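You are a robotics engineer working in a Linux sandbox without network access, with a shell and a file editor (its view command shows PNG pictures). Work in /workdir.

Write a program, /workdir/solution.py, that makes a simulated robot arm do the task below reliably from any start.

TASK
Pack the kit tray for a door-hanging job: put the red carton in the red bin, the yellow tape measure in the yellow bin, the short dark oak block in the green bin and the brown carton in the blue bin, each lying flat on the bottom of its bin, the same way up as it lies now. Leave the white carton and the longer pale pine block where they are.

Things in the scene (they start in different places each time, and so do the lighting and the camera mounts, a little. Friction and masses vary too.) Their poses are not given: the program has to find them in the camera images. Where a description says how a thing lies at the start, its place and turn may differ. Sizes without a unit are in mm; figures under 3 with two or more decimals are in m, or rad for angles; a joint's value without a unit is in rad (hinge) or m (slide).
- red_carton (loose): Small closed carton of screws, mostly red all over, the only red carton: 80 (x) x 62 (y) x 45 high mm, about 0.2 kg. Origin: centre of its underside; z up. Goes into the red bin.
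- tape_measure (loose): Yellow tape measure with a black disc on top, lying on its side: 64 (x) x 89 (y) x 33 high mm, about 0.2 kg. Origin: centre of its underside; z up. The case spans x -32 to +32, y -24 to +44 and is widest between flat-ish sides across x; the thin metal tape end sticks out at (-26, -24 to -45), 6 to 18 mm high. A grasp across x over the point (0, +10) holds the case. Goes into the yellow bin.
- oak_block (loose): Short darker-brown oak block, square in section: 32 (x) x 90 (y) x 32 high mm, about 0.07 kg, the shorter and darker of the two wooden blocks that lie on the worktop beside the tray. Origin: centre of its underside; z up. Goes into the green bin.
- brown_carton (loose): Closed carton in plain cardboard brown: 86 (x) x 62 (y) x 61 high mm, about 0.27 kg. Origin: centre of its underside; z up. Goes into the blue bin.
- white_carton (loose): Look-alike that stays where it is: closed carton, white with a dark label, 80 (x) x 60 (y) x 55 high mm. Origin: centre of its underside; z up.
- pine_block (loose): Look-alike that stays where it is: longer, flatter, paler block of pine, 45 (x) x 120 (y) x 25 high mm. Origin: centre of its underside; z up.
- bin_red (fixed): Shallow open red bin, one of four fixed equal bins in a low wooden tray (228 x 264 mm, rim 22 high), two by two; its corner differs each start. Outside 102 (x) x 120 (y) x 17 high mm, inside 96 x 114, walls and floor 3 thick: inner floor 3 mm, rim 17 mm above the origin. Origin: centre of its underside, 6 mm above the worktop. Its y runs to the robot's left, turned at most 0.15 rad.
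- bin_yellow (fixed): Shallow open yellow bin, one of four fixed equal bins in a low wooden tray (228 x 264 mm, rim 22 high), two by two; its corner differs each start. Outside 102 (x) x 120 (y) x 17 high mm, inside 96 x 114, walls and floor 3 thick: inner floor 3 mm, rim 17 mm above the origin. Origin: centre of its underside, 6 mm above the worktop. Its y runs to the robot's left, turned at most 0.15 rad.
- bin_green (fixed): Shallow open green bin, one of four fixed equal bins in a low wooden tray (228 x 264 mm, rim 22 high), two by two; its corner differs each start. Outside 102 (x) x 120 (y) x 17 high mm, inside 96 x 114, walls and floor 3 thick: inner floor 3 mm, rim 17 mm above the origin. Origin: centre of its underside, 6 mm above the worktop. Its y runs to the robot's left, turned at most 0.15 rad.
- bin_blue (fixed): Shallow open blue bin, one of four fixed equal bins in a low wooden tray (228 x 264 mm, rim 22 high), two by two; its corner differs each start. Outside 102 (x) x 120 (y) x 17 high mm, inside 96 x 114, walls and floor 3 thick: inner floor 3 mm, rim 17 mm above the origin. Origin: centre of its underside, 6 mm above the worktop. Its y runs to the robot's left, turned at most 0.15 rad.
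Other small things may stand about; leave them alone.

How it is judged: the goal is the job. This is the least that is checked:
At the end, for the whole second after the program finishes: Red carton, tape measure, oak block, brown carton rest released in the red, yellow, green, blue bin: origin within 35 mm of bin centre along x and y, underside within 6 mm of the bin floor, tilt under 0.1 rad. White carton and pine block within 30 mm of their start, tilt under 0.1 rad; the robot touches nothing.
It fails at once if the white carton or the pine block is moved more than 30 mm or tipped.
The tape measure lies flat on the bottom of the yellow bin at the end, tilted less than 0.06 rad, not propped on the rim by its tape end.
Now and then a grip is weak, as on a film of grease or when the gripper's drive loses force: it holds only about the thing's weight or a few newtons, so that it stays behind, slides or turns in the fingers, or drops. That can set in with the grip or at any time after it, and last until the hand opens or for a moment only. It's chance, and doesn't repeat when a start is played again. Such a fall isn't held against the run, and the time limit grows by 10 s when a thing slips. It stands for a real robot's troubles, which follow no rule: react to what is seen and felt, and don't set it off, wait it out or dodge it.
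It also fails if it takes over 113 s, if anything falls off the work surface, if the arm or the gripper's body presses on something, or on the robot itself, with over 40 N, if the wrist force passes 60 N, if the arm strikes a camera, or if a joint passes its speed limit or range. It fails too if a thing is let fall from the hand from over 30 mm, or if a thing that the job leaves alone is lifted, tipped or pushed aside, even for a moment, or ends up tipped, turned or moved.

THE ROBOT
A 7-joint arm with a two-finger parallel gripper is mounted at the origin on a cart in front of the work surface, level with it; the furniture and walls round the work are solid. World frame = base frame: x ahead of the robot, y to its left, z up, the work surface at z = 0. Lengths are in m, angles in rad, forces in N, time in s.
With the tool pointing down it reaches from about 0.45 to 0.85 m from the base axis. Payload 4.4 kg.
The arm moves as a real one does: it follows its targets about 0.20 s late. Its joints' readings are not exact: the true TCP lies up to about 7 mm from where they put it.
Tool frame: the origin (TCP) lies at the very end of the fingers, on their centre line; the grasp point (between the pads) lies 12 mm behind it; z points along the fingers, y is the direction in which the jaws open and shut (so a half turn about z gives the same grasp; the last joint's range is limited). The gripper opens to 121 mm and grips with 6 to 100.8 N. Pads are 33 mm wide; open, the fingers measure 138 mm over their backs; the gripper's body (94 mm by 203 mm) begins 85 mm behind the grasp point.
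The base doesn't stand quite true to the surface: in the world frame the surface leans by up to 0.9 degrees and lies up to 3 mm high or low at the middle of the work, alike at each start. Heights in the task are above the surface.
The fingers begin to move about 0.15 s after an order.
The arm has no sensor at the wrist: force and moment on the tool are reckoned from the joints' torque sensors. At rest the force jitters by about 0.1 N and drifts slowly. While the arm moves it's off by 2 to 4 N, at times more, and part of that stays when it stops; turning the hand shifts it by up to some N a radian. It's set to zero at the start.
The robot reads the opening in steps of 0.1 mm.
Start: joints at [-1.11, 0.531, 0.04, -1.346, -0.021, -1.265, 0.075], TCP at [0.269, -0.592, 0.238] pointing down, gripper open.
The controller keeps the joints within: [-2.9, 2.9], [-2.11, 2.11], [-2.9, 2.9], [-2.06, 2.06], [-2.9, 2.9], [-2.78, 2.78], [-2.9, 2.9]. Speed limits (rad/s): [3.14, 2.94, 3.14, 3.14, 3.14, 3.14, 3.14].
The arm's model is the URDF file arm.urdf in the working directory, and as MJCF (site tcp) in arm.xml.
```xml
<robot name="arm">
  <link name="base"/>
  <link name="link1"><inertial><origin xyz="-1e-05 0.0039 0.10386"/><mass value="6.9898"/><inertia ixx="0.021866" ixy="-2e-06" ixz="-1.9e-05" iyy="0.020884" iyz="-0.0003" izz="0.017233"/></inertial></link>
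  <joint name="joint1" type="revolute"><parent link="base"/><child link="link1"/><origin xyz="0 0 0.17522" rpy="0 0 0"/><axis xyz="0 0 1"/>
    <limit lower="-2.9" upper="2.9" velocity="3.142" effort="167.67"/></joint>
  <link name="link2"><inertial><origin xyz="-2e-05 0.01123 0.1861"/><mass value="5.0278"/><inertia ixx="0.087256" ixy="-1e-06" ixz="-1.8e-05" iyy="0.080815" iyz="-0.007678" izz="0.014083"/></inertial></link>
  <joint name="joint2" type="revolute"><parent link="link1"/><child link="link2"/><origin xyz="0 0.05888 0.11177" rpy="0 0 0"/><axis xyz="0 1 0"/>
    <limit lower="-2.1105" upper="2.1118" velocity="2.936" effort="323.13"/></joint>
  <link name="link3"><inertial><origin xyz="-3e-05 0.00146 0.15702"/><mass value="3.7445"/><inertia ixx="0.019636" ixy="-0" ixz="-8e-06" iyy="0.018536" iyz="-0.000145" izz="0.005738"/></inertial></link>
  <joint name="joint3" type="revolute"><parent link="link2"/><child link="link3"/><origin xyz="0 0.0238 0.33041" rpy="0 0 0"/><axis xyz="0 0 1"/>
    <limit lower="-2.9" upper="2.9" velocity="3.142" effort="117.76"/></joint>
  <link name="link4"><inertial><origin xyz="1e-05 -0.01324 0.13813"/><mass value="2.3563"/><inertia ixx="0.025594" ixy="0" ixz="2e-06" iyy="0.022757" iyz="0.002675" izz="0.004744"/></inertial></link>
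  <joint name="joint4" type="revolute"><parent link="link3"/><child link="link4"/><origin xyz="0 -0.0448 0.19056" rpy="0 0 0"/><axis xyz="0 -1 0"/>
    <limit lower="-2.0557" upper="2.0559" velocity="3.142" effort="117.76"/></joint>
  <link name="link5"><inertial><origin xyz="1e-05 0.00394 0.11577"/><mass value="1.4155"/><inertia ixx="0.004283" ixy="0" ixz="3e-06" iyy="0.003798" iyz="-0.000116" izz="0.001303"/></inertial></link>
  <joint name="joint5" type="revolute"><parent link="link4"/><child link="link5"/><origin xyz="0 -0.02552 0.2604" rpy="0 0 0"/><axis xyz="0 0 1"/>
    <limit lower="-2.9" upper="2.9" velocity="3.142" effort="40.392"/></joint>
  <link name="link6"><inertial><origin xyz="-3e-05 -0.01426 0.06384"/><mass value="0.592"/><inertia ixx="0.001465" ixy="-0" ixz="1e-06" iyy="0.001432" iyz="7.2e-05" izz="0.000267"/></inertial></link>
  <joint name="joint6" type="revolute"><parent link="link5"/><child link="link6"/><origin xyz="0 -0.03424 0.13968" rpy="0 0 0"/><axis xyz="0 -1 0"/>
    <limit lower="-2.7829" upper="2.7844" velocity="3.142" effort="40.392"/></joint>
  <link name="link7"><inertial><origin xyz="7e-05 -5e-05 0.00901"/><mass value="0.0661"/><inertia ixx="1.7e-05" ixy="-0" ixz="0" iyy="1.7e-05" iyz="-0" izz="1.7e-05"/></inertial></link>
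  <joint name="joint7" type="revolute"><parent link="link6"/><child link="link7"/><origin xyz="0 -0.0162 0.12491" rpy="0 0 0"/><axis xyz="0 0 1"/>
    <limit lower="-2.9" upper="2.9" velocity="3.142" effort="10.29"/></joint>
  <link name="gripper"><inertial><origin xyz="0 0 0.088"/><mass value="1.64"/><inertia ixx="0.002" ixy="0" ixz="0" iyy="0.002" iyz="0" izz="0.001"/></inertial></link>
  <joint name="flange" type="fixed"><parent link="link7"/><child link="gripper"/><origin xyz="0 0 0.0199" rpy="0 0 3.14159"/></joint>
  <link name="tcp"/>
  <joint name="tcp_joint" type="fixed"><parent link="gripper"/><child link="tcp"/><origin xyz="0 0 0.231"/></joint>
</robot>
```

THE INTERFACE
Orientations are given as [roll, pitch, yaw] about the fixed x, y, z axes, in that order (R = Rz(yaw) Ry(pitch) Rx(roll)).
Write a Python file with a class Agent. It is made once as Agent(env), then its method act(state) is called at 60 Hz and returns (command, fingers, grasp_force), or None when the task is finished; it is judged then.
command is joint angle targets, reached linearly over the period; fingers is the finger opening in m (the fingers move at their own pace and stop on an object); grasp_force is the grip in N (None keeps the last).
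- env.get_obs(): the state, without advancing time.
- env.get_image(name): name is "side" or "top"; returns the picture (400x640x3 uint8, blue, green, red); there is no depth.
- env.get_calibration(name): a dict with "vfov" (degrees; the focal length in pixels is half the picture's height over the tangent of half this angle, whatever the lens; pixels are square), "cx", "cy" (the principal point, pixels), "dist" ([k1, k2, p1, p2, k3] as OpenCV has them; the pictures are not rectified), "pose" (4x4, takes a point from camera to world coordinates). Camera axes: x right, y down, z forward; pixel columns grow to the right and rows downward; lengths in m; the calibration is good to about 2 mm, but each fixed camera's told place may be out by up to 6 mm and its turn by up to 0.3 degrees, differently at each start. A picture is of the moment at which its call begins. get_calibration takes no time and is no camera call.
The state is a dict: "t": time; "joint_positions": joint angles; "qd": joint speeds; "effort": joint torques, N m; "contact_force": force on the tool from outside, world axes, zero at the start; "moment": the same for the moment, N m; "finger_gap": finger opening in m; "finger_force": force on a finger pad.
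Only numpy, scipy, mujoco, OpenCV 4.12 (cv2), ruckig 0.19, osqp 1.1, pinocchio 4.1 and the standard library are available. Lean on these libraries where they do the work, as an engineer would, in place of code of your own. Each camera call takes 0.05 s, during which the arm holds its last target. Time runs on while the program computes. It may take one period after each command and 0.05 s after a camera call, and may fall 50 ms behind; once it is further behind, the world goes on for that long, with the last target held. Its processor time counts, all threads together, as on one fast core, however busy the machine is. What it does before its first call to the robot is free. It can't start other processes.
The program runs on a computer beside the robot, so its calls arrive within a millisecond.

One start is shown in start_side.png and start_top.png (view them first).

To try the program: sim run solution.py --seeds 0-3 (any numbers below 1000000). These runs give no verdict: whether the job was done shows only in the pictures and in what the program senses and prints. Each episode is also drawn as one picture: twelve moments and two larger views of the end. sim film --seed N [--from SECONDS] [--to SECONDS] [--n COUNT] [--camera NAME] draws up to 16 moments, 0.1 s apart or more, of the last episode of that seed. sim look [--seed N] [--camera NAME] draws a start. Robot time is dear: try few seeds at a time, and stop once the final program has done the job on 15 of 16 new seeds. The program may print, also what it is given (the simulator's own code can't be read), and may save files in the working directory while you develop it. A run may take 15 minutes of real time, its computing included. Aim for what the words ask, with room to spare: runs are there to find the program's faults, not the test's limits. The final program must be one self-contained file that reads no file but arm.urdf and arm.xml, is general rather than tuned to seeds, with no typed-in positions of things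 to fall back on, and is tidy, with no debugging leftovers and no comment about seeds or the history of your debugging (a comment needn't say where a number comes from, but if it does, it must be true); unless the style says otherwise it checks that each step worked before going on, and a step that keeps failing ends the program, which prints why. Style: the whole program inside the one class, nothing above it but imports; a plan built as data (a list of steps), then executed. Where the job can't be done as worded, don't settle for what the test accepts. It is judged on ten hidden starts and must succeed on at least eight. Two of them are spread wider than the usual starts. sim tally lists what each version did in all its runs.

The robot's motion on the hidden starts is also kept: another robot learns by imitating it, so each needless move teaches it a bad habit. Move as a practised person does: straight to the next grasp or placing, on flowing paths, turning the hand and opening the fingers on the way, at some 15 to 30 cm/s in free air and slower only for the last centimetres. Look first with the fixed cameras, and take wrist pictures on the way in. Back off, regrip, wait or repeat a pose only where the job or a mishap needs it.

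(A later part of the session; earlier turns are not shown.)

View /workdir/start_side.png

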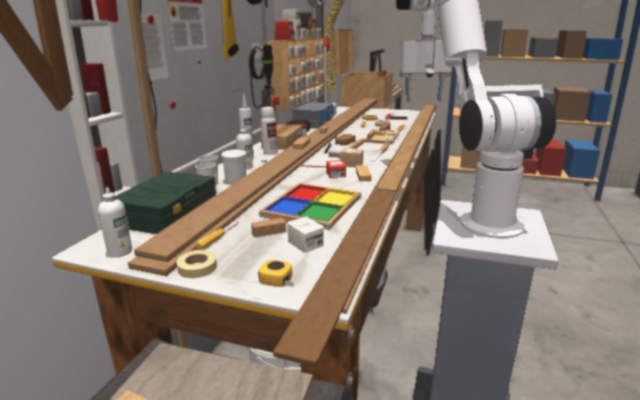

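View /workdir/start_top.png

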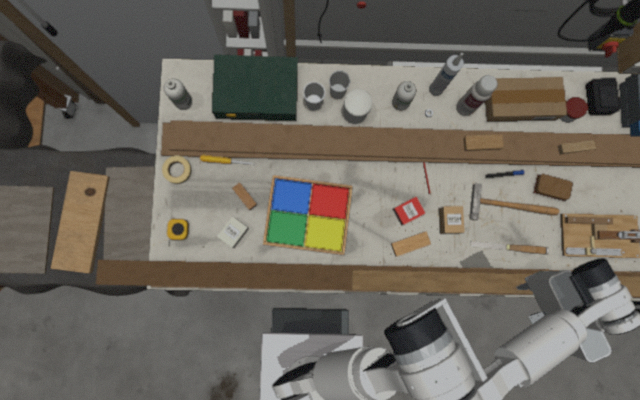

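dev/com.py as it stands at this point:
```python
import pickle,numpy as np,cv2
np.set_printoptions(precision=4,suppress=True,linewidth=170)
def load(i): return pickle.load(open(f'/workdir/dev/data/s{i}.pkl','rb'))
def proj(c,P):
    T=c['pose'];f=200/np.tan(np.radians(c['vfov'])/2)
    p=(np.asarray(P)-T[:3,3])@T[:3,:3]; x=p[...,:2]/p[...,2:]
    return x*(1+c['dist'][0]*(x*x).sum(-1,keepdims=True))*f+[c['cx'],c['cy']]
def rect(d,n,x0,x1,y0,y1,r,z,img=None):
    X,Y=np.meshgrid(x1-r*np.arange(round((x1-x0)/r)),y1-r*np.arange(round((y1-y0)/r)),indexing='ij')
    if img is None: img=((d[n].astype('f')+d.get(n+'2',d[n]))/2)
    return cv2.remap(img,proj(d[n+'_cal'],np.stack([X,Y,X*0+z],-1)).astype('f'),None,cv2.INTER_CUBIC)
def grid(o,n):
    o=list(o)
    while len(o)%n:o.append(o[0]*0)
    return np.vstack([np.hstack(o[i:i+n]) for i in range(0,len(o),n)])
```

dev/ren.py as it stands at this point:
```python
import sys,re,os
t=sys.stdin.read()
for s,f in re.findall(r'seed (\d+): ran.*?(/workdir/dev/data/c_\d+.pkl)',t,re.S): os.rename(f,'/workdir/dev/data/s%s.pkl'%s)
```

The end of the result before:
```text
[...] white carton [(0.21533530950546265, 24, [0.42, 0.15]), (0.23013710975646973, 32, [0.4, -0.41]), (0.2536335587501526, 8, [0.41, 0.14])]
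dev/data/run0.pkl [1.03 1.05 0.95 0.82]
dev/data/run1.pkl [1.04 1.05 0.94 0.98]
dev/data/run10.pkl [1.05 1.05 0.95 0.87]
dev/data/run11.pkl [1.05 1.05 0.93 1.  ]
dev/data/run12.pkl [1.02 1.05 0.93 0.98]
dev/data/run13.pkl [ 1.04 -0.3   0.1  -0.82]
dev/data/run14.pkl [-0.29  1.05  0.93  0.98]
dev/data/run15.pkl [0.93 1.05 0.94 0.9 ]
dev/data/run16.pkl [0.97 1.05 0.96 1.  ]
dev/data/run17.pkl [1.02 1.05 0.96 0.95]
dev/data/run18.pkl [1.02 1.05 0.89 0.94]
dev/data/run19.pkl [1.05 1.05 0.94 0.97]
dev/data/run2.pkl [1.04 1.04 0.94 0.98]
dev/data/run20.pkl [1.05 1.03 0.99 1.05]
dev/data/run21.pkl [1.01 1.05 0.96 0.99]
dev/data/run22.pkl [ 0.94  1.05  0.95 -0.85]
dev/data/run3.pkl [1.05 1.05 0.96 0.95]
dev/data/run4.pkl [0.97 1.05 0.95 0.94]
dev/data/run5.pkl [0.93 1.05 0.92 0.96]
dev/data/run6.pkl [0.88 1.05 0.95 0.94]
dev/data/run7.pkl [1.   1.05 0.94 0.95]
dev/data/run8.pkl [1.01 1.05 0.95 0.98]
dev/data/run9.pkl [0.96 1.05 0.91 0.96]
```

```bash
cd /workdir; sed -n 1,440p solution.py; awk 'length>120{print FILENAME": "FNR}' solution.py; wc -l solution.py
```

```text
from collections import Counter, deque
from itertools import permutations, product

import cv2
import numpy as np
import pinocchio as pin


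class Agent:
    """Packs the kit tray: finds the things, builds a list of steps, and executes it.

    A pose is [x, y, height above the worktop, heading]. For a thing it is the centre of its
    underside, with the heading across its narrow side (for the tape measure: of its case).
    For the hand it is the TCP, with the heading along the line on which the jaws shut.
    Each step is a generator that yields once per control period and returns None if it
    worked, or else what went wrong.
    """

    # Size is width, length, height; "label" is the patch on top; "tips" is how far above the
    # underside the fingertips hold the thing.
    THINGS = {
        "tray": dict(size=(0.228, 0.264, 0.022), label=(0.208, 0.244)),
        "red carton": dict(size=(0.062, 0.080, 0.045), colour="red", label=(0.044, 0.035),
                           bin="red", tips=0.020),
        "tape measure": dict(size=(0.064, 0.068, 0.033), bevel=0.008, bin="yellow", tips=0.016),
        "pine block": dict(size=(0.045, 0.120, 0.025)),
        "oak block": dict(size=(0.032, 0.090, 0.032), bin="green", tips=0.010),
        "brown carton": dict(size=(0.062, 0.086, 0.061), colour="wood", label=(0.044, 0.036),
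                             bin="blue", tips=0.028),
        "white carton": dict(size=(0.060, 0.080, 0.055)),
    }
    TAPE_END, TAPE_END_HEIGHT = 0.021, 0.006
    CASE_SKEW, DISC_OFFSET, DISC_RADIUS = 0.055, (0.004, 0.0), 0.0177
    BIN_PITCH, BIN_INSIDE, BIN_FLOOR, BIN_RIM = (0.106, 0.124), (0.096, 0.114), 0.009, 0.023

    SURFACE = (-0.0007, 0.0100, -0.0020)  # the worktop's z = a x + b y + c, calibrated by touch
    BASE = np.array([-0.0005, -0.004, 0, -0.0075])  # the arm's frame in the cameras', calibrated by placing
    WORKTOP = ((0.385, -0.60), (0.725, 0.56))  # corners of the area that is searched
    MAP_ORIGIN, MAP_STEP, MAP_SHAPE, MAP_HEIGHT = (0.30, -0.72), 0.004, (128, 360), 0.03
    CAMERA_DOUBT = (0.003, 0.0027)  # standard deviation of a told place and of a told turn
    EDGE_NOISE, EDGE_INSET = 1.4, 0.35  # pixels; the bright worktop eats into a silhouette
    # Hue and its reach in degrees, and least saturation. Brightly lit wood looks pale yellow.
    COLOURS = dict(wood=(39, 22, 0.14), red=(0, 15, 0.22), yellow=(58, 21, 0.42),
                   green=(138, 30, 0.3), blue=(220, 30, 0.38))
    LEAST_SCORE = 0.55
    STRAY = 0.17  # how far from its last known place a thing is looked for

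    PERIOD = 1 / 60
    SPEED, TOUCH_SPEED, ACCELERATION = 0.28, 0.01, 0.9
    TURN_RADIUS = 0.15  # path length that one radian of turn counts for
    HEADROOM, SIDE_ROOM = 0.022, 0.02
    MAX_OPENING, FINGER_THICKNESS, PAD_WIDTH = 0.121, 0.009, 0.033
    GRIP_FORCE, TOUCH_FORCE, BUMP_FORCE = 18.0, 4.5, 20.0
    MAX_TRIES = 6
    STAYED_BEHIND = "it stayed behind when the hand rose"

    def __init__(self, env):
        cv2.setNumThreads(1)
        self.env = env
        self.model = pin.buildModelFromUrdf("arm.urdf")
        self.data = self.model.createData()
        self.tcp = self.model.getFrameId("tcp")
        self.kit = [name for name, thing in self.THINGS.items() if "bin" in thing]
        self.shapes = {name: self.make_shape(name) for name in self.THINGS}
        self.templates = {name: self.make_templates(name) for name in self.THINGS}
        self.cells = np.moveaxis(np.indices(self.MAP_SHAPE), 0, -1) * self.MAP_STEP + self.MAP_ORIGIN
        self.cameras = {name: self.load_camera(name) for name in ("top", "side")}
        self.layers, self.spectra = {}, {}
        self.poses, self.bins, self.packed = {}, {}, set()
        self.clutter = np.zeros((0, 3))
        self.forces = deque(maxlen=24)
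        self.state = env.get_obs()
        self.joints = np.array(self.state["joint_positions"])
        self.elbow = self.joints[2]
        self.target = self.hand_pose(self.joints)
        self.opening, self.held_gap = self.MAX_OPENING, None
        self.program = self.execute([("survey", None)])

    def act(self, state):
        self.state = state
        self.forces.append(np.array(state["contact_force"]))
        try:
            next(self.program)
        except StopIteration:
            return None
        return self.joints, self.opening, self.GRIP_FORCE

    # ------------------------------------------------------------------ the plan

    def execute(self, plan):
        """Run the steps in turn; whenever they run out, plan for what is still not packed."""
        failures = Counter()
        while plan:
            action, job = plan.pop(0)
            trouble = yield from getattr(self, action)(job)
            if trouble:
                subject = job["name"] if job else action
                failures[subject] += 1
                print(f"{self.state['t']:.1f} s, {subject}: {trouble}")
                if failures[subject] >= self.MAX_TRIES:
                    print(f"Stopping: step '{action}' keeps failing.")
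                    return
                plan = self.make_recovery(action, job, trouble, plan)
            elif not plan and len(self.packed) < len(self.kit):
                plan = self.make_plan()
        print("The kit tray is packed.")

    def make_plan(self):
        plan = [(action, job) for job in self.choose_jobs()
                for action in ("reach", "grip", "carry", "let_go")]
        return plan + [("stand_aside", None), ("inspect", None), ("confirm", None)]

    def make_recovery(self, action, job, trouble, rest):
        """The steps to take after one has failed."""
        if trouble == self.STAYED_BEHIND:
            return [("reopen", job), ("reach", job), ("grip", job), ("carry", job)] + rest
        if action == "survey":
            return [("survey", None)]
        if action == "inspect":
            return [("stand_clear", None), ("inspect", job)]
        return [("let_go", job), ("stand_aside", job), ("inspect", job)]

    def choose_jobs(self):
        """The order, grasps and hand turns that pack the rest with least travel and most room."""
        left = frozenset(self.kit) - self.packed
        routes = {(left, None): (0.0, self.target, [])}
        options = {}
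        for _ in left:
            longer = {}
            for (rest, _), (cost, hand, jobs) in routes.items():
                for name in sorted(rest):
                    if (name, rest) not in options:
                        options[name, rest] = self.ways_to_pack(name, left - rest)
                    for index, job in enumerate(options[name, rest]):
                        total = cost + self.travel(hand, job["pick"]) + job["cost"]
                        key = (rest - {name}, (name, index))
                        if key not in longer or total < longer[key][0]:
                            longer[key] = (total, job["place"], jobs + [job])
            routes = longer
        return min(routes.values(), key=lambda route: route[0])[2]

    def ways_to_pack(self, name, gone):
        """Pick and place poses for a thing, once those in `gone` are in their bins, with costs in metres."""
        pose, home = self.poses[name], self.bins[name]
        obstacles = self.obstacles(gone | {name})
        standing = np.vstack([obstacles] + [self.rim(other, self.bins[other]) for other in gone])
        climb = self.beside_line(standing, pose, home, 0.06)[:, 2].max(initial=0)
        delay = len(gone) * self.on_tray(name)  # a thing astray on the tray is in the others' way
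        jobs = []
        for grasp, risk, particulars in self.grasps(name, obstacles):
            for pick_turns, place_turns in product(range(-2, 2), (-1, 0)):
                pick = grasp + [0, 0, 0, pick_turns * np.pi]
                turn = (home[3] - pose[3]) % np.pi + place_turns * np.pi
                rest = np.r_[home[:2] - self.turn(pose[3] + turn) @ self.footprint(name)[0], home[2], pose[3] + turn]
                place = pick + rest - pose
                if self.wrist_allows(pick) and self.wrist_allows(place):
                    cost = self.travel(pick, place) + 8 * climb + 5 * delay + 0.1 * abs(turn) + risk
                    jobs.append(dict(particulars, name=name, start=pose, rest=rest, pick=pick, place=place, cost=cost))
        return jobs

    def grasps(self, name, obstacles):
        """Hand pose, risk and particulars of each grasp: across or lengthwise, deep or above the rim."""
        thing, pose = self.THINGS[name], self.poses[name]
        over_rim = self.BIN_RIM + 0.002
        lengthwise_risk = 1.0 if name == "tape measure" else 0.3  # its tape end is near a finger then
        for axis, width in enumerate(thing["size"][:2]):
            deep = pose[2] + max(thing["tips"], axis * (over_rim - self.BIN_FLOOR))
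            for height in sorted({deep, max(deep, over_rim)}):
                hand = np.r_[pose[:2], height, (pose[3] + axis * np.pi / 2) % np.pi]
                gap, room = self.finger_room(hand, width, obstacles)
                risk = lengthwise_risk * axis + 250 * (height - deep) + 0.005 * max(0, 16 - 1000 * room) ** 3
                yield hand, risk, dict(width=width, opening=width + 2 * gap, tight=room < 0.009)

    def finger_room(self, hand, width, obstacles):
        """The best gap between each open finger and the thing, and the room that it leaves."""
        gaps = np.linspace(0.005, min(0.019, (self.MAX_OPENING - width) / 2), 15)
        across, along = abs(self.local(obstacles[obstacles[:, 2] > hand[2] - 0.001, :2], hand)).T
        across = across - (width / 2 + gaps[:, None] + self.FINGER_THICKNESS)
        distances = np.hypot(np.maximum(across, 0), np.maximum(along - self.PAD_WIDTH / 2, 0))
        rooms = np.minimum(gaps, distances.min(axis=1, initial=1))
        return gaps[rooms.argmax()], rooms.max()

    @staticmethod
    def wrist_allows(hand):
        return abs(np.arctan2(hand[1], hand[0]) - hand[3] - np.pi / 2) < 2.55

    def travel(self, start, goal):
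        return np.linalg.norm((goal - start) * [1, 1, 0, self.TURN_RADIUS])

    # ------------------------------------------------------------------ the steps

    def survey(self, _):
        self.take_picture("top", frames=2)
        self.take_picture("side")
        self.make_layers()
        self.poses = {}
        for name in self.THINGS:
            pose = self.locate(name, taken=self.poses)
            if pose is None:
                return f"cannot find the {name}"
            self.poses[name] = pose
        self.align_cameras()
        self.make_layers()
        self.poses["white carton"] = self.detect("white carton", taken=self.poses.keys() - {"white carton"})[1]
        self.find_bins()
        self.find_clutter()
        yield

    def reach(self, job):
        """Bring the open fingers down round the thing; where room is tight, feel the way in."""
        jaws = max(self.opening, job["opening"])
        path = self.make_path(job["pick"], [self.hand_box(jaws)], self.obstacles())
        if job["tight"]:
            poses = np.pad(self.time_path(path, 0.02, creep=0.03), ((0, 12), (0, 0)), mode="edge")
        else:
            poses = self.time_path(path, 0.04)
        event, _ = yield from self.follow(poses, job["opening"])
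        if event:
            yield from self.rise(0.03)
            return "the fingers met something on the way in"

    def grip(self, job):
        self.opening = 0.0
        gaps = deque(maxlen=4)
        for _ in range(90):
            yield
            gaps.append(self.state["finger_gap"])
            settled = np.ptp(gaps) < 0.0003 and gaps[0] < job["opening"] - 0.002
            if settled or gaps[-1] < job["width"] - 0.008:
                break
        leaning = 0.008 * self.on_tray(job["name"])  # a thing that leans on a rim feels wider
        if not -0.007 < gaps[-1] - job["width"] < 0.007 + leaning:
            return f"the fingers shut to {1000 * gaps[-1]:.0f} mm, not {1000 * job['width']:.0f} mm"
        self.held_gap = gaps[-1]

    def carry(self, job):
        """Lift the thing over to its bin and lower it until the floor is felt."""
        name, pick = job["name"], job["pick"]
        corners = self.local(self.corners(name), pick)
        boxes = [self.hand_box(job["width"]),
                 (corners.mean(0), np.ptp(corners, axis=0) / 2, pick[2] - self.poses[name][2])]
        # A thing taken off the tray may have lain on a rim, and so sit that much higher in the hand.
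        doubt = (self.BIN_RIM - self.BIN_FLOOR) * self.on_tray(name)
        event, hand = yield from self.set_down(job["place"], boxes, name, doubt)
        bumped = event == "bump"
        if bumped:
            yield from self.rise(0.03)
            event, hand = yield from self.set_down(pick, boxes, name, 0.0)
        self.poses[name] = self.poses[name] + (hand - pick) * [1, 1, 0, 1]
        early = hand[2] - job["place"][2]
        if bumped:
            return "it met something on the way and was taken back"
        if event == "lost":
            stayed = np.linalg.norm((hand - pick)[:2]) < 0.015 and self.still_there(job)
            if stayed:
                self.poses[name] = job["start"]
            return self.STAYED_BEHIND if stayed else "it slipped out of the fingers"
        if event != "touch":
            return "the bin floor was not felt"
        # Below half the rim's height, even a thing tilted in the fingers has both ends in the bin.
        if early > (self.BIN_RIM - self.BIN_FLOOR - self.TAPE_END_HEIGHT * (name == "tape measure")) / 2:
            return f"it touched down {1000 * early:.0f} mm early"
        if not doubt or abs(early) < 0.002:
            self.packed.add(name)
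        self.poses[name] = job["rest"]

    def let_go(self, _):
        gap, self.held_gap = self.state["finger_gap"], None
        self.opening = min(gap + 0.018, self.MAX_OPENING)
        for _ in range(60):
            yield
            if self.state["finger_gap"] > min(gap + 0.003, self.MAX_OPENING - 0.002):
                return None
        return "the fingers do not open"

    def reopen(self, job):
        self.opening, self.held_gap = job["opening"], None
        for _ in range(90):
            yield
            if self.state["finger_gap"] > job["opening"] / 2:
                return None
        return "the fingers do not open"

    def stand_aside(self, job):
        """Withdraw just far enough for the top camera to see the job's thing, or else the tray."""
        area = self.corners("tray")
        if job:
            spot = self.poses[job["name"]][:2]
            around = self.rectangle(0.18, 0.20) + spot
            area = np.vstack([area, around]) if np.linalg.norm(spot - area.mean(0)) < 0.2 else around
        return (yield from self.uncover(area))

    def stand_clear(self, _):
        return (yield from self.uncover(self.worktop_grid(3).reshape(-1, 2)))

    def inspect(self, job):
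        """Look where the things in view now lie, and which of them are flat in their bins."""
        self.take_picture("top", frames=2)
        self.make_layers()
        yield
        for name in self.kit:
            wanted = job is None or name == job["name"]
            if wanted or self.in_view(self.corners(name), self.state["joint_positions"]):
                pose = self.locate(name, taken=["pine block"])
                if pose is None:
                    return f"cannot find the {name} lying the right way up"
                self.poses[name] = pose
                self.judge_seating(name)

    def confirm(self, _):
        yield
        if len(self.packed) < len(self.kit):
            return "not seen flat in its bin: " + ", ".join(sorted(set(self.kit) - self.packed))

    # ------------------------------------------------------------------ motion

    def hand_pose(self, joints):
        pin.framesForwardKinematics(self.model, self.data, np.asarray(joints))
        frame = self.data.oMf[self.tcp]
        xy = self.placed(frame.translation[:2], self.BASE)
        yaw = np.arctan2(frame.rotation[1, 0], frame.rotation[0, 0])
        return np.r_[xy, frame.translation[2] - self.world(xy, 0)[2], yaw - np.pi / 2]

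    def solve_joints(self, hand, joints, rounds=2):
        """Newton steps to a pose. The elbow swings out near the base, to keep joint 4 in range."""
        place = np.r_[self.local(hand[:2], self.BASE), self.world(hand[:2], hand[2])[2]]
        attitude = pin.rpy.rpyToMatrix(np.pi, 0, hand[3] + np.pi / 2)
        elbow = self.elbow - 30 * np.clip(0.57 - np.hypot(*hand[:2]), 0, 0.19) ** 2
        for _ in range(rounds):
            jacobian = pin.computeFrameJacobian(self.model, self.data, joints, self.tcp, pin.LOCAL_WORLD_ALIGNED)
            pin.framesForwardKinematics(self.model, self.data, joints)
            frame = self.data.oMf[self.tcp]
            error = np.r_[place - frame.translation, pin.log3(attitude @ frame.rotation.T), elbow - joints[2]]
            step = np.linalg.solve(np.vstack([jacobian, np.eye(7)[2]]), error)
            joints = np.clip(joints + step / max(1, abs(step).max() / 0.4),
                             self.model.lowerPositionLimit + 0.015, self.model.upperPositionLimit - 0.015)
        return joints

    def command(self, hand):
        self.target = hand
        self.joints = self.solve_joints(hand, self.joints)

    def hand_box(self, opening):
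        """The fingers as a box in the hand's frame: centre, half sizes, depth below the TCP."""
        return np.zeros(2), np.array([opening / 2 + self.FINGER_THICKNESS, self.PAD_WIDTH / 2]), 0.0

    def make_path(self, goal, boxes, obstacles):
        """The lowest arch from here to the goal on which the boxes clear the obstacles."""
        start = self.target
        span = np.linalg.norm((goal - start)[:2]) + 0.06 * abs(goal[3] - start[3]) + 1e-6
        obstacles = self.beside_line(obstacles, start, goal, 0.11)
        tops = np.maximum([start[2], goal[2]], 0.05 + max(depth for _, _, depth in boxes))
        for _ in range(20):
            share, height = self.arch(start[2], goal[2], tops, min(0.5, 0.10 / span)).T
            path = start + share[:, None] * (goal - start)
            path[:, 2] = height
            # The room asked for tapers off towards the ends, where neighbours are bound to be close.
            leeway = 2 * span * np.minimum(share, 1 - share)
            offsets = obstacles[:, :2] - path[:, None, :2]
            local = offsets @ np.moveaxis(self.turn(path[:, 3]), -1, 0)
            lack = np.zeros(len(path))
            for centre, half, depth in boxes:
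                outside = abs(local - centre) - half
                near = np.maximum(outside[..., 0], outside[..., 1]) < np.minimum(leeway, self.SIDE_ROOM)[:, None]
                highest = np.where(near, obstacles[:, 2], -1).max(axis=1, initial=-1)
                lack = np.maximum(lack, highest + np.minimum(leeway, self.HEADROOM) + depth - height)
            lack[leeway < 0.003] = 0
            if lack.max() < 0.001:
                break
            worst = share[lack.argmax()]
            tops += 1.3 * lack.max() * np.minimum(1, [2 - 2 * worst, 2 * worst])
        return path

    @staticmethod
    def arch(first, last, tops, bend):
        """Points [share of the way, height]: straight up, over with rounded corners, straight down."""
        left, right = np.array([0, tops[0]]), np.array([1, tops[1]])
        u = np.linspace(0, 1, 25)[:, None]
        halves = []
        for foot, corner, other in (([0, first], left, right), ([1, last], right, left)):
            upright, level = foot + 0.4 * (corner - foot), corner + bend * (other - corner)
            halves.append(np.vstack([foot, (1 - u) ** 2 * upright + 2 * u * (1 - u) * corner + u ** 2 * level]))
        return np.vstack([halves[0], np.linspace(halves[0][-1], halves[1][-1], 25), halves[1][::-1]])

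    def time_path(self, path, end_speed, creep=0.0):
        """One pose per period along a path, slowing to `end_speed` for its last `creep` metres."""
        scale = np.array([1, 1, 1, self.TURN_RADIUS])
        knots = np.r_[0, np.cumsum(np.linalg.norm(np.diff(path, axis=0) * scale, axis=1) + 1e-9)]
        along, step = np.linspace(0, knots[-1], int(knots[-1] / 0.001) + 3, retstep=True)
        points = self.resample(path, knots, along)
        tangents = cv2.blur(np.gradient(points * scale, step, axis=0), (1, 15), borderType=cv2.BORDER_REPLICATE)
        curvature = np.linalg.norm(np.gradient(tangents, step, axis=0), axis=1) + 1e-6
        approach = end_speed + 3.5 * np.maximum(knots[-1] - creep - along, 0)
        squared = np.minimum(np.minimum(approach, self.SPEED) ** 2, 1.5 * self.ACCELERATION / curvature)
        squared[[0, -1]] = 0
        ramp = 2 * self.ACCELERATION * along
        squared = np.minimum.accumulate(squared - ramp) + ramp
        squared = np.minimum.accumulate((squared + ramp)[::-1])[::-1] - ramp
        speed = np.sqrt(np.maximum(squared, 1e-12))
        times = np.r_[0, np.cumsum(2 * step / (speed[1:] + speed[:-1]))]
        ticks = np.arange(-3, times[-1] / self.PERIOD + 5) * self.PERIOD
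        return cv2.blur(self.resample(points, times, ticks), (1, 7), borderType=cv2.BORDER_REPLICATE)

    @staticmethod
    def resample(rows, old, new):
        return np.stack([np.interp(new, old, column) for column in rows.T], axis=1)

    def follow(self, poses, opening=None, doubt=0.0):
        """Move through the poses, stopping early on a "lost" thing, a "touch" at the end or a "bump".

        Returns that event, or None, and where the hand then was.
        """
        apex = poses[:, 2].argmax()
        for index, pose in enumerate(poses):
            self.command(pose)
            if opening is not None and index > 0.3 * len(poses):
                self.opening = opening
            yield
            hand = self.hand_pose(self.state["joint_positions"])
            hand[3] = np.unwrap([pose[3], hand[3]])[1]
            if self.held_gap is not None and (self.state["finger_gap"] < self.held_gap - 0.012
                                              or self.state["finger_force"] < 0.05):
                # The lagging arm would come down on the fallen thing, so pull up while braking.
                braking = self.resample(poses, np.arange(len(poses)), index + np.cumsum(np.linspace(1, 0, 16)))
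                pull_up = np.interp(range(16), (-1, 4), (pose[2], hand[2] + 0.015))
                braking[:, 2] = np.maximum.accumulate(np.maximum(braking[:, 2], pull_up))
                yield from self.glide(braking)
                return "lost", hand
            pushes = np.array(self.forces) - np.mean(list(self.forces)[:15], axis=0)
            arriving = pose[2] < hand[2] and index > apex and np.linalg.norm((hand - poses[-1])[:3]) < 0.03 + doubt
            touched = arriving and pushes[-1, 2] > self.TOUCH_FORCE
            pushes[:, 2] = pushes[:, 2].clip(0)  # a load coming off is no bump
            if touched or np.linalg.norm(pushes[-2:], axis=1).min() > self.BUMP_FORCE:
                yield from self.glide(np.linspace(pose, hand, 4 if touched else 12)[1:])
                return "touch" if touched else "bump", hand
        return None, self.target

    def set_down(self, goal, boxes, name, doubt):
        """Carry a thing to a pose, creeping through its last millimetres until it touches."""
        path = self.make_path(goal - [0, 0, 0.003 + doubt, 0], boxes, self.obstacles({name}))
866 solution.py
```

```bash
cd /workdir; sim run solution.py --seeds 1000-1007 | sed 's/(forces smoothed.*limit)//' | tee dev/f1.txt; cat > dev/ends.py <<'E'
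import sys,re;sys.path.insert(0,'/workdir/dev')
from com import *
o=[]
for s,f in re.findall(r'seed (\d+) drawn, picture: (\S+)',open(sys.argv[1]).read()):
    m=cv2.imread(f);t=np.hstack([m[825:985,110:520],m[850:1010,760:1000]]);t=cv2.resize(t,None,fx=1.5,fy=1.5,interpolation=cv2.INTER_CUBIC);cv2.putText(t,s,(5,20),0,.7,(255,255,255),2);o.append(t)
cv2.imwrite('/workdir/dev/a.png',grid(o,2))
E
python dev/ends.py dev/f1.txt
```

View /workdir/dev/a.png

```text
seed 1000: ran (25.97 s, 0.1 s of it while the program computed)
  peaks : {'wrist_N': 17.53, 'joint_speed': 0.22}
  printed:
    The kit tray is packed.
seed 1001: ran (25.59 s, 0.06 s of it while the program computed)
  peaks : {'wrist_N': 20.65, 'joint_speed': 0.59}
  printed:
    The kit tray is packed.
seed 1002: ran (29.12 s, 0.1 s of it while the program computed)
  peaks : {'wrist_N': 18.21, 'joint_speed': 0.57}
  printed:
    10.0 s, oak block: it stayed behind when the hand rose
    The kit tray is packed.
seed 1003: ran (27.39 s, 0.11 s of it while the program computed)
  peaks : {'wrist_N': 21.43, 'joint_speed': 0.38}
  printed:
    The kit tray is packed.
seed 1004: ran (24.51 s, 0.06 s of it while the program computed)
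  peaks : {'wrist_N': 19.19, 'joint_speed': 0.47}
  printed:
    The kit tray is packed.
seed 1005: ran (26.06 s, 0.11 s of it while the program computed)
  peaks : {'wrist_N': 19.52, 'joint_speed': 0.57}
  printed:
    The kit tray is packed.
seed 1006: ran (24.12 s, 0.11 s of it while the program computed)
  peaks : {'wrist_N': 20.46, 'joint_speed': 0.3}
  printed:
    The kit tray is packed.
seed 1007: ran (31.35 s, 0.05 s of it while the program computed)
  peaks : {'wrist_N': 22.68, 'joint_speed': 0.41}
  printed:
    9.6 s, tape measure: it slipped out of the fingers
    The kit tray is packed.
seed 1000 drawn, picture: /workdir/pics/film_125_1000.png
seed 1001 drawn, picture: /workdir/pics/film_125_1001.png
seed 1002 drawn, picture: /workdir/pics/film_125_1002.png
seed 1003 drawn, picture: /workdir/pics/film_125_1003.png
seed 1004 drawn, picture: /workdir/pics/film_125_1004.png
seed 1005 drawn, picture: /workdir/pics/film_125_1005.png
seed 1006 drawn, picture: /workdir/pics/film_125_1006.png
seed 1007 drawn, picture: /workdir/pics/film_125_1007.png
8 run
```

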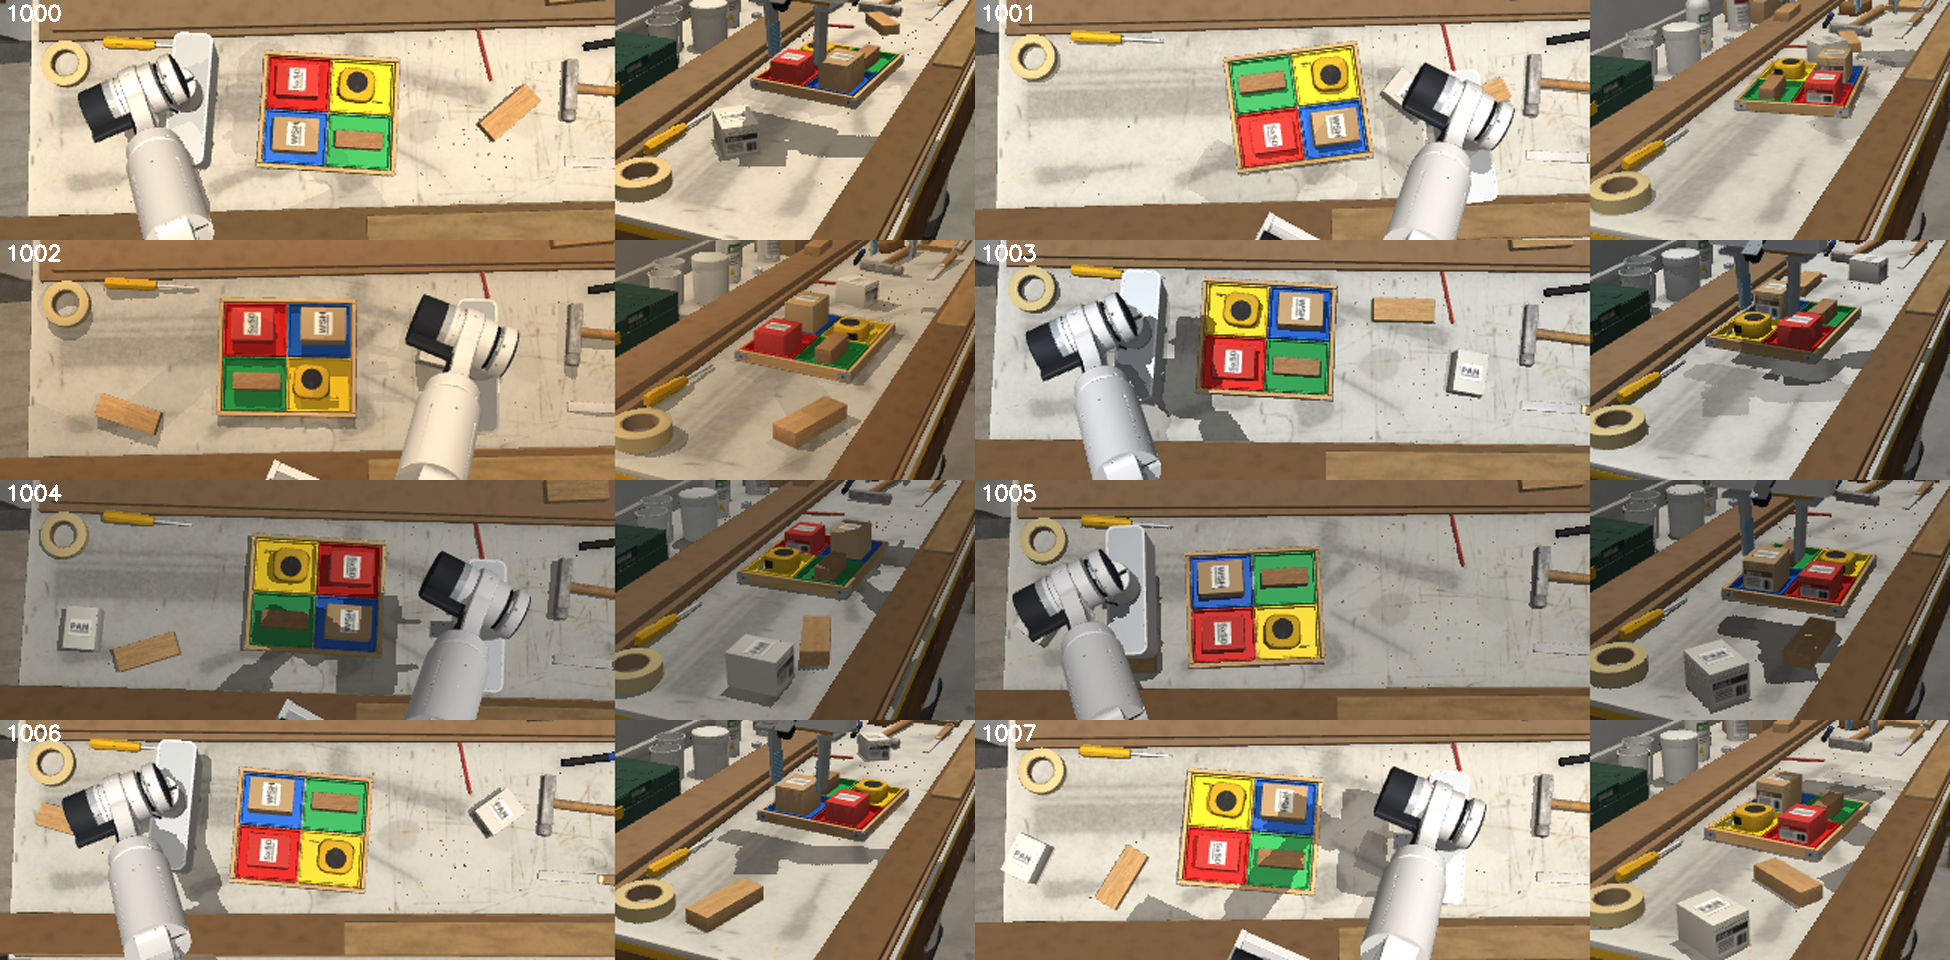

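```bash
cd /workdir; sim run solution.py --seeds 1008-1015 | sed 's/(forces smoothed.*limit)//' | tee dev/f2.txt; python dev/ends.py dev/f2.txt; sim tally | tail -40; sed -n '440,866p' solution.py | grep -n '#\|print'
```

View /workdir/dev/a.png

```text
seed 1008: ran (25.09 s, 0.06 s of it while the program computed)
  peaks : {'wrist_N': 20.77, 'joint_speed': 0.34}
  printed:
    The kit tray is packed.
seed 1009: ran (26.75 s, 0.05 s of it while the program computed)
  peaks : {'wrist_N': 22.61, 'joint_speed': 0.39}
  printed:
    The kit tray is packed.
seed 1010: ran (26.08 s, 0.07 s of it while the program computed)
  peaks : {'wrist_N': 24.82, 'joint_speed': 0.42}
  printed:
    The kit tray is packed.
seed 1011: ran (26.55 s, 0.05 s of it while the program computed)
  peaks : {'wrist_N': 20.63, 'joint_speed': 0.51}
  printed:
    The kit tray is packed.
seed 1012: ran (25.83 s, 0.1 s of it while the program computed)
  peaks : {'wrist_N': 25.27, 'joint_speed': 0.44}
  printed:
    The kit tray is packed.
seed 1013: ran (26.53 s, 0.1 s of it while the program computed)
  peaks : {'wrist_N': 22.61, 'joint_speed': 0.54}
  printed:
    The kit tray is packed.
seed 1014: ran (25.65 s, 0.05 s of it while the program computed)
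  peaks : {'wrist_N': 24.73, 'joint_speed': 0.54}
  printed:
    The kit tray is packed.
seed 1015: ran (26.42 s, 0.11 s of it while the program computed)
  peaks : {'wrist_N': 18.01, 'joint_speed': 0.36}
  printed:
    The kit tray is packed.
seed 1008 drawn, picture: /workdir/pics/film_133_1008.png
seed 1009 drawn, picture: /workdir/pics/film_133_1009.png
seed 1010 drawn, picture: /workdir/pics/film_133_1010.png
seed 1011 drawn, picture: /workdir/pics/film_133_1011.png
seed 1012 drawn, picture: /workdir/pics/film_133_1012.png
seed 1013 drawn, picture: /workdir/pics/film_133_1013.png
seed 1014 drawn, picture: /workdir/pics/film_133_1014.png
seed 1015 drawn, picture: /workdir/pics/film_133_1015.png
8 run
version 1, dev/cap.py: 80 runs, on seeds 0-79; peak wrist force 0 N, highest fall 0 mm, largest shift of a thing to be left alone 0 mm
version 2, dev/probe.py: 1 runs, on seeds 0; peak wrist force 24 N, highest fall 0 mm, largest shift of a thing to be left alone 0 mm
version 3, dev/probe2.py: 6 runs, on seeds 1-6; peak wrist force 35 N, highest fall 0 mm, largest shift of a thing to be left alone 0 mm
version 4, dev/logged.py: 4 runs, on seeds 0-3; peak wrist force 35 N, highest fall 0 mm, largest shift of a thing to be left alone 0 mm
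version 5, dev/logged.py: 8 runs, on seeds 4-11; peak wrist force 29 N, highest fall 0 mm, largest shift of a thing to be left alone 0 mm
version 6, dev/logged.py: 4 runs, on seeds 12-15; peak wrist force 46 N, highest fall 61 mm, largest shift of a thing to be left alone 0 mm
version 7, dev/logged.py: 5 runs, on seeds 16-20; peak wrist force 66 N, highest fall 48 mm, largest shift of a thing to be left alone 0 mm
version 8, dev/logged.py: 5 runs, on seeds 16-20; peak wrist force 60 N, highest fall 64 mm, largest shift of a thing to be left alone 0 mm
version 9, dev/logged.py: 4 runs, on seeds 17-18,21-22; peak wrist force 24 N, highest fall 64 mm, largest shift of a thing to be left alone 0 mm
version 10, solution.py as it stands: 16 runs, on seeds 1000-1015; peak wrist force 25 N, highest fall 0 mm, largest shift of a thing to be left alone 0 mm
47:    # ------------------------------------------------------------------ the scene
72:    def footprint(self, name):
78:        centre, size = self.footprint(name)
83:        centre, size = self.footprint(name)
114:            centre, size = self.footprint(name)
122:        return (abs(rim) < self.footprint("tray")[1] / 2).all(1).any()
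129:        self.poses[name][2] = self.BIN_FLOOR * (abs(centre) < self.footprint("tray")[1] / 2).all()
130:        # The top of a thing propped on the rim leans inwards, so one that was not felt to reach
131:        # the floor must be seen further from the walls than that lean.
140:    # ------------------------------------------------------------------ pictures
187:        # An edge that brightens away from the camera, as from a side up to a top, counts double.
216:        word = np.maximum(u - 0.016, v - 0.005)  # distance from the print on a carton's top
242:            outline = self.placed(self.rectangle(*self.footprint(other)[1] + 0.03), self.poses[other])
256:        # A block is matched by its whole silhouette, anything else by its top.
275:    # ------------------------------------------------------------------ fitting edges
```

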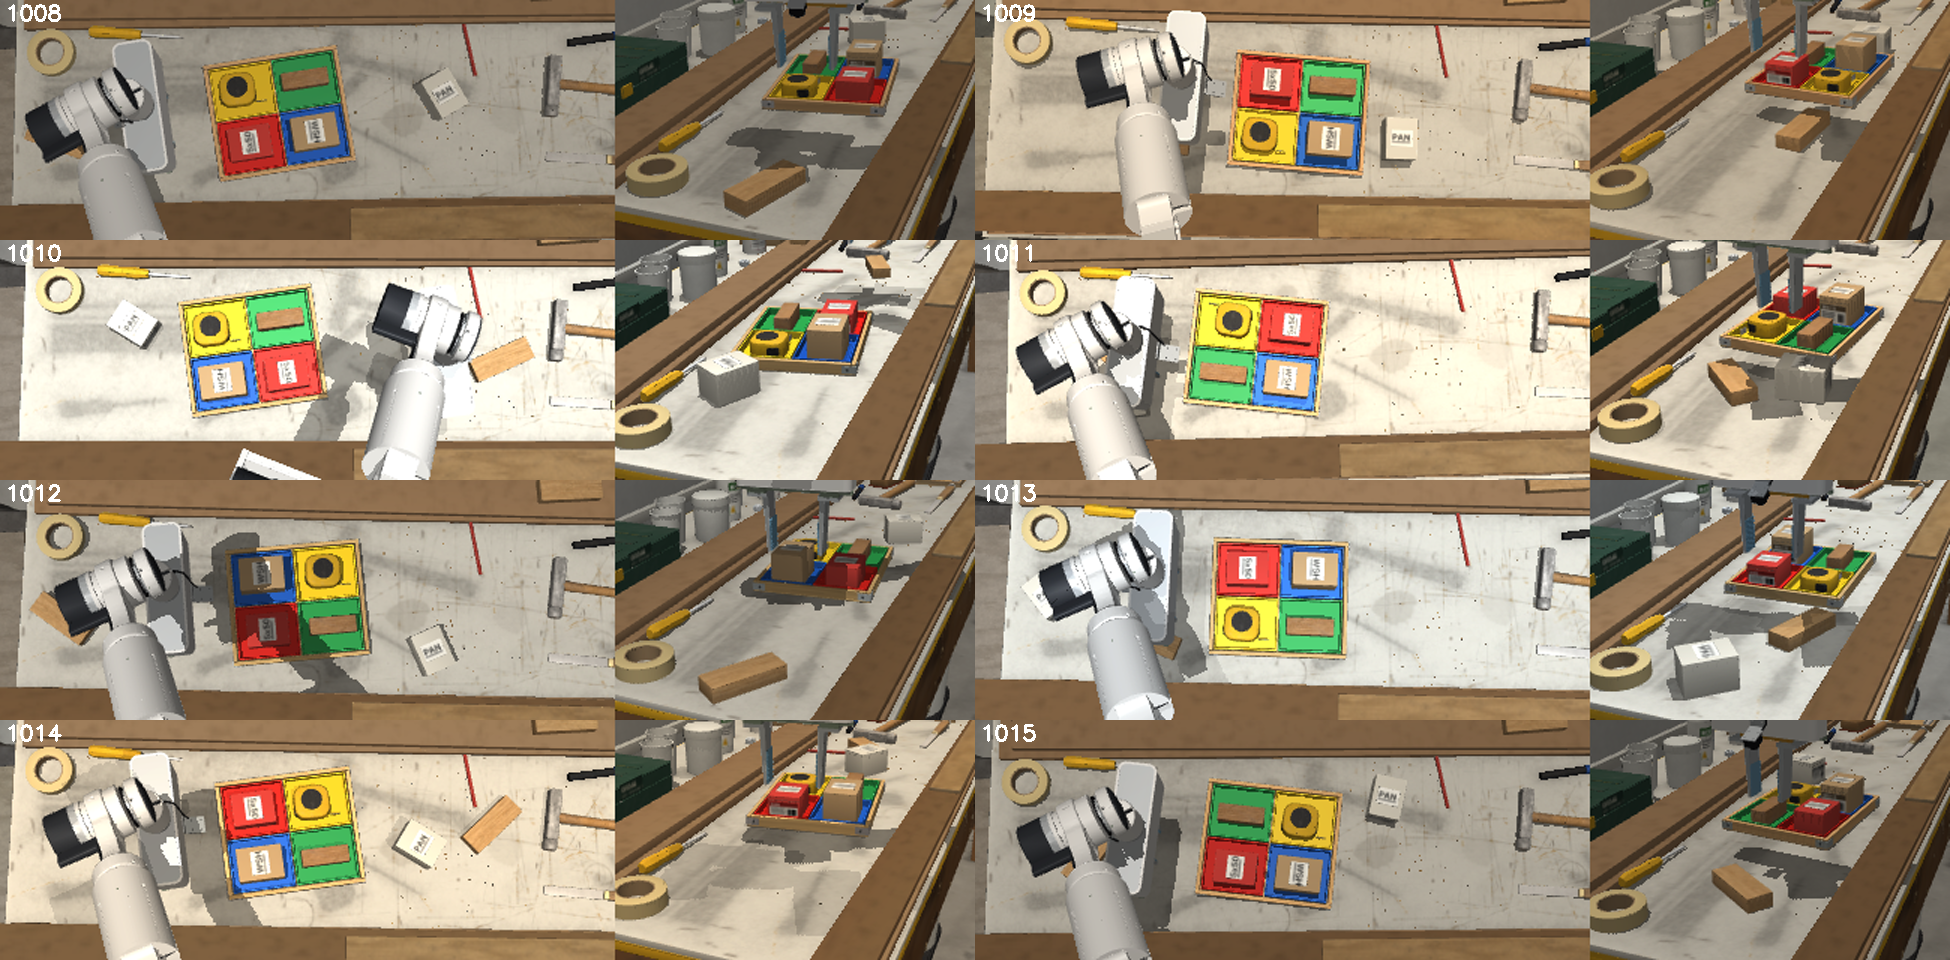

